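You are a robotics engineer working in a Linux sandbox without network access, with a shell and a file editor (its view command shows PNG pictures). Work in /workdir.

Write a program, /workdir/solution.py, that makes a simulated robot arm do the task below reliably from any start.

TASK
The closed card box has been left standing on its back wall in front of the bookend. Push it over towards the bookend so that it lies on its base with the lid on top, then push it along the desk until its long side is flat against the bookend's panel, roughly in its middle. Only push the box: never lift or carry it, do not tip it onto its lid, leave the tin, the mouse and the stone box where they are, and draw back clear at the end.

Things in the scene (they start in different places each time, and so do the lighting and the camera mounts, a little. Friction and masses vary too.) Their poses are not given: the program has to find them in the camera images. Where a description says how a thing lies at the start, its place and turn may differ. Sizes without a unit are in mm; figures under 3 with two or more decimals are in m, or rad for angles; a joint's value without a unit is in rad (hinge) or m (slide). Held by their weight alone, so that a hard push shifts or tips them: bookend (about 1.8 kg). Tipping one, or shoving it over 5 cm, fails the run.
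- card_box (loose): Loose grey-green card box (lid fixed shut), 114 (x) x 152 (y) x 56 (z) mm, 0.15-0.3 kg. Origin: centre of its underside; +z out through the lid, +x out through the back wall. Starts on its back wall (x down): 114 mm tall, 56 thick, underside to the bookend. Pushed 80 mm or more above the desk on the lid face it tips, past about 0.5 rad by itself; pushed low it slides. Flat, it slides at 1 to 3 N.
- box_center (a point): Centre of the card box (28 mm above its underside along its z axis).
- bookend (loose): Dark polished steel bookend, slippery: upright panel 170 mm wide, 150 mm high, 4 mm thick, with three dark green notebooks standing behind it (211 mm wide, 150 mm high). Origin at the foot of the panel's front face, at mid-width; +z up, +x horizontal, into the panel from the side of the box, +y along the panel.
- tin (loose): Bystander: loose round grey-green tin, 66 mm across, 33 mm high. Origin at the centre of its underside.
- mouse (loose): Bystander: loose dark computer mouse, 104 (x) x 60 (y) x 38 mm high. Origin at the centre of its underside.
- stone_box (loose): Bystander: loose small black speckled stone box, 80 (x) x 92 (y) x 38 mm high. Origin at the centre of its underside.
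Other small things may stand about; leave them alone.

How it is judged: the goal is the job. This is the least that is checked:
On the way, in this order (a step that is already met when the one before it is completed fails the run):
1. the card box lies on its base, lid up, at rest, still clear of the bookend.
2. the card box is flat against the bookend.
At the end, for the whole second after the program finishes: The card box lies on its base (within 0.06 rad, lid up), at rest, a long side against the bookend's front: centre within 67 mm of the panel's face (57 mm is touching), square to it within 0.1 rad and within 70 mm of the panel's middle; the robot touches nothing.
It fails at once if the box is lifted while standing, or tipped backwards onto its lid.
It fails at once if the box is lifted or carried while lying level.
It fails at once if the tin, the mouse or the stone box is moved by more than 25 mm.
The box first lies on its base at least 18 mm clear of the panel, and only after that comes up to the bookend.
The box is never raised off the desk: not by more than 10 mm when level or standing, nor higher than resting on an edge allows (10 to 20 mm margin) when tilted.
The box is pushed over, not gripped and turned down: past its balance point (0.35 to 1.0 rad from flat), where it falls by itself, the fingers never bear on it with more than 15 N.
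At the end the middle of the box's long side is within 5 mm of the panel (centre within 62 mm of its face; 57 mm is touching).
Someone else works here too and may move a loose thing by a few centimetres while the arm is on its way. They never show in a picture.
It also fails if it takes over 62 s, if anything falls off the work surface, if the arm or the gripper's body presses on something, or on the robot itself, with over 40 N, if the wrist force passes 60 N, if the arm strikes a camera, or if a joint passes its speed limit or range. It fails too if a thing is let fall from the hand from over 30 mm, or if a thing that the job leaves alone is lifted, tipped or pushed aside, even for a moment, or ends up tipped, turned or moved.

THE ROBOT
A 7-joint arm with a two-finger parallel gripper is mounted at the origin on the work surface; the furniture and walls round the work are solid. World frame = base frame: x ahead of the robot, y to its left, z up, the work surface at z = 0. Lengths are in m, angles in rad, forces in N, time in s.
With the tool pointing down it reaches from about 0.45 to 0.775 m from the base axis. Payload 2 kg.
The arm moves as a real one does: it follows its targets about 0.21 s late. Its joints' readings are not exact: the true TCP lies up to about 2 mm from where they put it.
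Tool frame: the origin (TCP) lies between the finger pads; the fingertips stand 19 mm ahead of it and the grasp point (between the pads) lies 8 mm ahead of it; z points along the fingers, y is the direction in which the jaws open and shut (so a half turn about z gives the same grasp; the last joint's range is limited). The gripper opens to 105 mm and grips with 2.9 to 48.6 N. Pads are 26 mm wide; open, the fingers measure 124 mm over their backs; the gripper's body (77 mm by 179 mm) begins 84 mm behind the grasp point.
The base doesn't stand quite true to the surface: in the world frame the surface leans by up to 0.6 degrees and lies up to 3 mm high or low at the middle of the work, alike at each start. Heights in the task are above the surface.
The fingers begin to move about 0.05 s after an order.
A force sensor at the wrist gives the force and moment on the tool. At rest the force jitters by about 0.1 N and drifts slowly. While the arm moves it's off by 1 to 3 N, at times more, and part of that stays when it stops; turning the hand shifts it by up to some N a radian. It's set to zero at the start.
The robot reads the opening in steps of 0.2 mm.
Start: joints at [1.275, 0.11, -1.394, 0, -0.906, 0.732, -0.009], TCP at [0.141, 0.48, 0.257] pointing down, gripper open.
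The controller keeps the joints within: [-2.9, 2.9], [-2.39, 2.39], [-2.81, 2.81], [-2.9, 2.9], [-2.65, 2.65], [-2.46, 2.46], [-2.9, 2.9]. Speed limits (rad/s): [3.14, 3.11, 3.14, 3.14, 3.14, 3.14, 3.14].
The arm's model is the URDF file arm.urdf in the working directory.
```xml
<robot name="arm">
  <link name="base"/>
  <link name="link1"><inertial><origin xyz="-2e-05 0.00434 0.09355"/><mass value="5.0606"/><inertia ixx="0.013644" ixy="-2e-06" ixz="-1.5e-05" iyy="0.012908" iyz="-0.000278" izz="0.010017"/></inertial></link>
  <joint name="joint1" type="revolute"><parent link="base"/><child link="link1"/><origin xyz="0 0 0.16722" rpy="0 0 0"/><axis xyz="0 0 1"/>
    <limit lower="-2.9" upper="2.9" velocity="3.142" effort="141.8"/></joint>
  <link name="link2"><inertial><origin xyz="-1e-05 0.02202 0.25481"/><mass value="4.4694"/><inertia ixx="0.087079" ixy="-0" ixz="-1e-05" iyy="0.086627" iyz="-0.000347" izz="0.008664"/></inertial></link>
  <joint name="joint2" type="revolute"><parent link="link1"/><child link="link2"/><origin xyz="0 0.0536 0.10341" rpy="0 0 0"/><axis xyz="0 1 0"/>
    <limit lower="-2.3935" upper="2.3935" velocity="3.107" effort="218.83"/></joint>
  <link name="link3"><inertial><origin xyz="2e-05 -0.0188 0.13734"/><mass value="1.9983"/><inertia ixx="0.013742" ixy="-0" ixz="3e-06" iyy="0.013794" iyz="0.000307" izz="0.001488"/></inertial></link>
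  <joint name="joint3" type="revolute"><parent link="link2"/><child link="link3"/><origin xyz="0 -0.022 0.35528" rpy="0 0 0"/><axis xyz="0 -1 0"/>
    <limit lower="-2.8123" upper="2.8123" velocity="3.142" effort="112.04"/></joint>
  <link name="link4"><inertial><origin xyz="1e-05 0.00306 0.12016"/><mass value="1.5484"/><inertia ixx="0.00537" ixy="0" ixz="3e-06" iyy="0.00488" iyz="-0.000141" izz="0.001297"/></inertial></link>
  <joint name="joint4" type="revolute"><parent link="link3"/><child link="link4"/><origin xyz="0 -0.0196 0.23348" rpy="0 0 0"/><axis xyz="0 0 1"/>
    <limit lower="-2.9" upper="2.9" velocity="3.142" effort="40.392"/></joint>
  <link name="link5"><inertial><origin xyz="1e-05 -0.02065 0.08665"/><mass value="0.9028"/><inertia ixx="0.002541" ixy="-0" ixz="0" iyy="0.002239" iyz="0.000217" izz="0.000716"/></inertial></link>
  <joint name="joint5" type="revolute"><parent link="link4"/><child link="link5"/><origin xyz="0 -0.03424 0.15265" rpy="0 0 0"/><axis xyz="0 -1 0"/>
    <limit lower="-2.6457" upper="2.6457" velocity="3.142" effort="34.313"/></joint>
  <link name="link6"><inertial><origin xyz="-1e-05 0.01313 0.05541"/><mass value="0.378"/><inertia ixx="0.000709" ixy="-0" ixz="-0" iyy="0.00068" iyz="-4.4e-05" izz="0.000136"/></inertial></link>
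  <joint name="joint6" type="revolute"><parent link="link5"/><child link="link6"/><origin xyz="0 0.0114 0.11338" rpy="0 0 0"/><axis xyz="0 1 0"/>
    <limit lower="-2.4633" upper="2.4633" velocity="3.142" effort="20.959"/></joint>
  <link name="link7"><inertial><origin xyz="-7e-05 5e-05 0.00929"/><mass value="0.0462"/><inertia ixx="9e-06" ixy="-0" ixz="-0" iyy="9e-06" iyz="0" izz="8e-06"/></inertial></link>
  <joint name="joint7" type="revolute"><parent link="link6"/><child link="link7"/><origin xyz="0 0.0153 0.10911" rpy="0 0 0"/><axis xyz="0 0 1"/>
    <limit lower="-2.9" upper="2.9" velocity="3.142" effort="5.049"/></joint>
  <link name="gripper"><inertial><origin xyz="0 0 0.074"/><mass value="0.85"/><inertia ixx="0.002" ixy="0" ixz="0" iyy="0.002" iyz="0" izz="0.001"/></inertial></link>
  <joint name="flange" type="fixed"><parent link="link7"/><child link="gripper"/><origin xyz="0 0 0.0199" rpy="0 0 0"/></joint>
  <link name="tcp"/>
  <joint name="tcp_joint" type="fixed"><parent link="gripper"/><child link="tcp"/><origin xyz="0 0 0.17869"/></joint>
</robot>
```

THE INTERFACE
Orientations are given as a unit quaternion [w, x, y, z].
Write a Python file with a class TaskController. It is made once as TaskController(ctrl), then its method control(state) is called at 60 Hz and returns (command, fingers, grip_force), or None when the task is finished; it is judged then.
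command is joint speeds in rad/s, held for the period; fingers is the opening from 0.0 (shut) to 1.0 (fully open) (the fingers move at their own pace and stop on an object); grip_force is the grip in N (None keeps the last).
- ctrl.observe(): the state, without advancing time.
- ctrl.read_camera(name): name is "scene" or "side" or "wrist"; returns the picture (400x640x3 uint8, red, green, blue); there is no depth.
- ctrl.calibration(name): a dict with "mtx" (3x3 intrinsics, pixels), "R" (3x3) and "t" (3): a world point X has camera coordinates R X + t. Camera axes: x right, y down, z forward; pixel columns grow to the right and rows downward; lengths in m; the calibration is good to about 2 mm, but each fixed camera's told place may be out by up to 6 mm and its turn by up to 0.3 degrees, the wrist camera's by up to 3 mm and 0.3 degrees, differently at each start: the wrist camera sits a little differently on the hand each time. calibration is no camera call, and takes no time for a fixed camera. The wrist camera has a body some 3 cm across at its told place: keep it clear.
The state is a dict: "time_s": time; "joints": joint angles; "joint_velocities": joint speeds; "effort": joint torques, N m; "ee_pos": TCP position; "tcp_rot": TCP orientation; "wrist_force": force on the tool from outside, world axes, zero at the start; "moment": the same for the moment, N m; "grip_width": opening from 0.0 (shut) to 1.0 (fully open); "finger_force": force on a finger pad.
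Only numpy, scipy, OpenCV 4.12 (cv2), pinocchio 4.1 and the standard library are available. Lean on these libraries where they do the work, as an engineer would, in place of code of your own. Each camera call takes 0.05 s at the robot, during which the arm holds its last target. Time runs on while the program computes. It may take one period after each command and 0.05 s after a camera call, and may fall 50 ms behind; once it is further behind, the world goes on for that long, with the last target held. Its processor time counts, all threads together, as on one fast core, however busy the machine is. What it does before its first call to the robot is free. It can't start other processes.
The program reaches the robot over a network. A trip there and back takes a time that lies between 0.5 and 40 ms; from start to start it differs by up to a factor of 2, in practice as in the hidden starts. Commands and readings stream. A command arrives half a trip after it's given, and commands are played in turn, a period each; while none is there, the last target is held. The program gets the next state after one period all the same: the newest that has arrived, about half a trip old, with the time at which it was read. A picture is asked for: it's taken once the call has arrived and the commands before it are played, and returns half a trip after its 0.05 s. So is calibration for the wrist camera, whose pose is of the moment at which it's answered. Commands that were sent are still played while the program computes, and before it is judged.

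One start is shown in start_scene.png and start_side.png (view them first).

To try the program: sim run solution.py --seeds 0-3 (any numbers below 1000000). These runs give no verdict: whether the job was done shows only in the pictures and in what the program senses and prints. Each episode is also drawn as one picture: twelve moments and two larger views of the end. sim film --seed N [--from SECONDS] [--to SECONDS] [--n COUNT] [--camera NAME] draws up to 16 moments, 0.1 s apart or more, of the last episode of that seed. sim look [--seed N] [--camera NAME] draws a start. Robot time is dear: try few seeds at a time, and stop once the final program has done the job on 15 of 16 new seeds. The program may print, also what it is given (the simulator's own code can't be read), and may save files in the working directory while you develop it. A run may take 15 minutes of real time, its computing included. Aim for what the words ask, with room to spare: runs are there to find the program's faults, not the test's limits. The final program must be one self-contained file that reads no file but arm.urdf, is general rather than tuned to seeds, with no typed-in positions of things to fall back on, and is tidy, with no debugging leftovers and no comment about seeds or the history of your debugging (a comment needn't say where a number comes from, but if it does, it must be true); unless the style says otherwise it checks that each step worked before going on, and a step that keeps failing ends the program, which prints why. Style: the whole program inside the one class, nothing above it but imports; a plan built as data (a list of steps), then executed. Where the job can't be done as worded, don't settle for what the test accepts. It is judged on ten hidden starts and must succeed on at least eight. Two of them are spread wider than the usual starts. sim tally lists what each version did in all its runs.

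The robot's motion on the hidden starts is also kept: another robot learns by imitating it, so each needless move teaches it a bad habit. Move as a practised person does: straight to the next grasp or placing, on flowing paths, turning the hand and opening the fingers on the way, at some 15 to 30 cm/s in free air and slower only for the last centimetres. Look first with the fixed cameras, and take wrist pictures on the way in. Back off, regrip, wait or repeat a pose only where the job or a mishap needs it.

View /workdir/start_scene.png

View /workdir/start_side.png

```bash
cd /workdir; ls -la; sim --help; cat arm.urdf | head -50; nproc; python3 -c "import cv2,scipy,pinocchio,sys;print(sys.version)"
```

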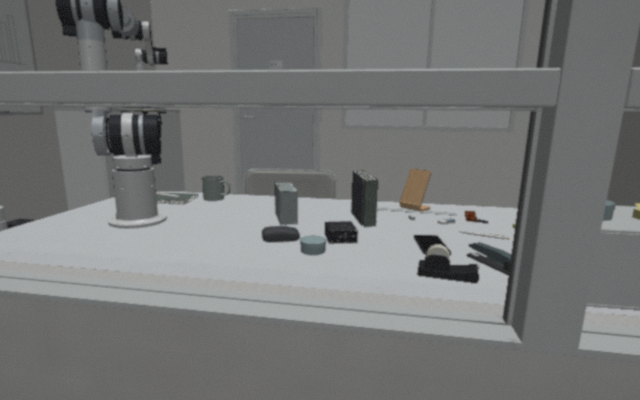

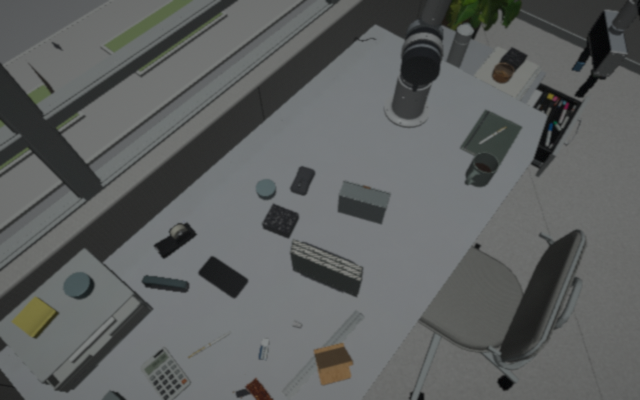

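```text
total 632
drwxr-xr-x  3 agent agent   4096 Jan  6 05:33 .
drwxr-xr-x 23 root  root    4096 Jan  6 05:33 ..
-rw-r--r--  1 agent agent   3462 Jan  1  1970 arm.urdf
drwxr-xr-x  2 agent agent   4096 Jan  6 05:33 pics
-rw-r--r--  1 agent agent 342735 Jan  1  1970 start_scene.png
-rw-r--r--  1 agent agent 286674 Jan  1  1970 start_side.png
usage: sim [-h] {run,look,film,tally} ...

positional arguments:
  {run,look,film,tally}

options:
  -h, --help            show this help message and exit
<robot name="arm">
  <link name="base"/>
  <link name="link1"><inertial><origin xyz="-2e-05 0.00434 0.09355"/><mass value="5.0606"/><inertia ixx="0.013644" ixy="-2e-06" ixz="-1.5e-05" iyy="0.012908" iyz="-0.000278" izz="0.010017"/></inertial></link>
  <joint name="joint1" type="revolute"><parent link="base"/><child link="link1"/><origin xyz="0 0 0.16722" rpy="0 0 0"/><axis xyz="0 0 1"/>
    <limit lower="-2.9" upper="2.9" velocity="3.142" effort="141.8"/></joint>
  <link name="link2"><inertial><origin xyz="-1e-05 0.02202 0.25481"/><mass value="4.4694"/><inertia ixx="0.087079" ixy="-0" ixz="-1e-05" iyy="0.086627" iyz="-0.000347" izz="0.008664"/></inertial></link>
  <joint name="joint2" type="revolute"><parent link="link1"/><child link="link2"/><origin xyz="0 0.0536 0.10341" rpy="0 0 0"/><axis xyz="0 1 0"/>
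    <limit lower="-2.3935" upper="2.3935" velocity="3.107" effort="218.83"/></joint>
  <link name="link3"><inertial><origin xyz="2e-05 -0.0188 0.13734"/><mass value="1.9983"/><inertia ixx="0.013742" ixy="-0" ixz="3e-06" iyy="0.013794" iyz="0.000307" izz="0.001488"/></inertial></link>
  <joint name="joint3" type="revolute"><parent link="link2"/><child link="link3"/><origin xyz="0 -0.022 0.35528" rpy="0 0 0"/><axis xyz="0 -1 0"/>
    <limit lower="-2.8123" upper="2.8123" velocity="3.142" effort="112.04"/></joint>
  <link name="link4"><inertial><origin xyz="1e-05 0.00306 0.12016"/><mass value="1.5484"/><inertia ixx="0.00537" ixy="0" ixz="3e-06" iyy="0.00488" iyz="-0.000141" izz="0.001297"/></inertial></link>
  <joint name="joint4" type="revolute"><parent link="link3"/><child link="link4"/><origin xyz="0 -0.0196 0.23348" rpy="0 0 0"/><axis xyz="0 0 1"/>
    <limit lower="-2.9" upper="2.9" velocity="3.142" effort="40.392"/></joint>
  <link name="link5"><inertial><origin xyz="1e-05 -0.02065 0.08665"/><mass value="0.9028"/><inertia ixx="0.002541" ixy="-0" ixz="0" iyy="0.002239" iyz="0.000217" izz="0.000716"/></inertial></link>
  <joint name="joint5" type="revolute"><parent link="link4"/><child link="link5"/><origin xyz="0 -0.03424 0.15265" rpy="0 0 0"/><axis xyz="0 -1 0"/>
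    <limit lower="-2.6457" upper="2.6457" velocity="3.142" effort="34.313"/></joint>
  <link name="link6"><inertial><origin xyz="-1e-05 0.01313 0.05541"/><mass value="0.378"/><inertia ixx="0.000709" ixy="-0" ixz="-0" iyy="0.00068" iyz="-4.4e-05" izz="0.000136"/></inertial></link>
  <joint name="joint6" type="revolute"><parent link="link5"/><child link="link6"/><origin xyz="0 0.0114 0.11338" rpy="0 0 0"/><axis xyz="0 1 0"/>
    <limit lower="-2.4633" upper="2.4633" velocity="3.142" effort="20.959"/></joint>
  <link name="link7"><inertial><origin xyz="-7e-05 5e-05 0.00929"/><mass value="0.0462"/><inertia ixx="9e-06" ixy="-0" ixz="-0" iyy="9e-06" iyz="0" izz="8e-06"/></inertial></link>
  <joint name="joint7" type="revolute"><parent link="link6"/><child link="link7"/><origin xyz="0 0.0153 0.10911" rpy="0 0 0"/><axis xyz="0 0 1"/>
    <limit lower="-2.9" upper="2.9" velocity="3.142" effort="5.049"/></joint>
  <link name="gripper"><inertial><origin xyz="0 0 0.074"/><mass value="0.85"/><inertia ixx="0.002" ixy="0" ixz="0" iyy="0.002" iyz="0" izz="0.001"/></inertial></link>
  <joint name="flange" type="fixed"><parent link="link7"/><child link="gripper"/><origin xyz="0 0 0.0199" rpy="0 0 0"/></joint>
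  <link name="tcp"/>
  <joint name="tcp_joint" type="fixed"><parent link="gripper"/><child link="tcp"/><origin xyz="0 0 0.17869"/></joint>
</robot>4
3.13.15 (main, Aug  5 2026, 12:25:43) [GCC 15.3.0]
```

```bash
cd /workdir; for c in run look film tally; do sim $c --help; done; ls pics; sim look --seed 1; sim look --seed 1 --camera wrist; python3 -c "import matplotlib" ; pip list 2>/dev/null
```

```text
usage: sim run [-h] [--seeds SEEDS] [--film] program

positional arguments:
  program

options:
  -h, --help     show this help message and exit
  --seeds SEEDS
  --film
usage: sim look [-h] [--seed SEED] [--camera CAMERA]

options:
  -h, --help       show this help message and exit
  --seed SEED
  --camera CAMERA
usage: sim film [-h] [--seed SEED] [--from START] [--to STOP] [--n N]
                [--camera CAMERA]

options:
  -h, --help       show this help message and exit
  --seed SEED
  --from START
  --to STOP
  --n N
  --camera CAMERA
usage: sim tally [-h] [program]

positional arguments:
  program

options:
  -h, --help  show this help message and exit
picture: /workdir/pics/look_1.png
picture: /workdir/pics/look_2.png
Traceback (most recent call last):
  File "<string>", line 1, in <module>
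    import matplotlib
ModuleNotFoundError: No module named 'matplotlib'
```

View /workdir/pics/look_1.png

View /workdir/pics/look_2.png

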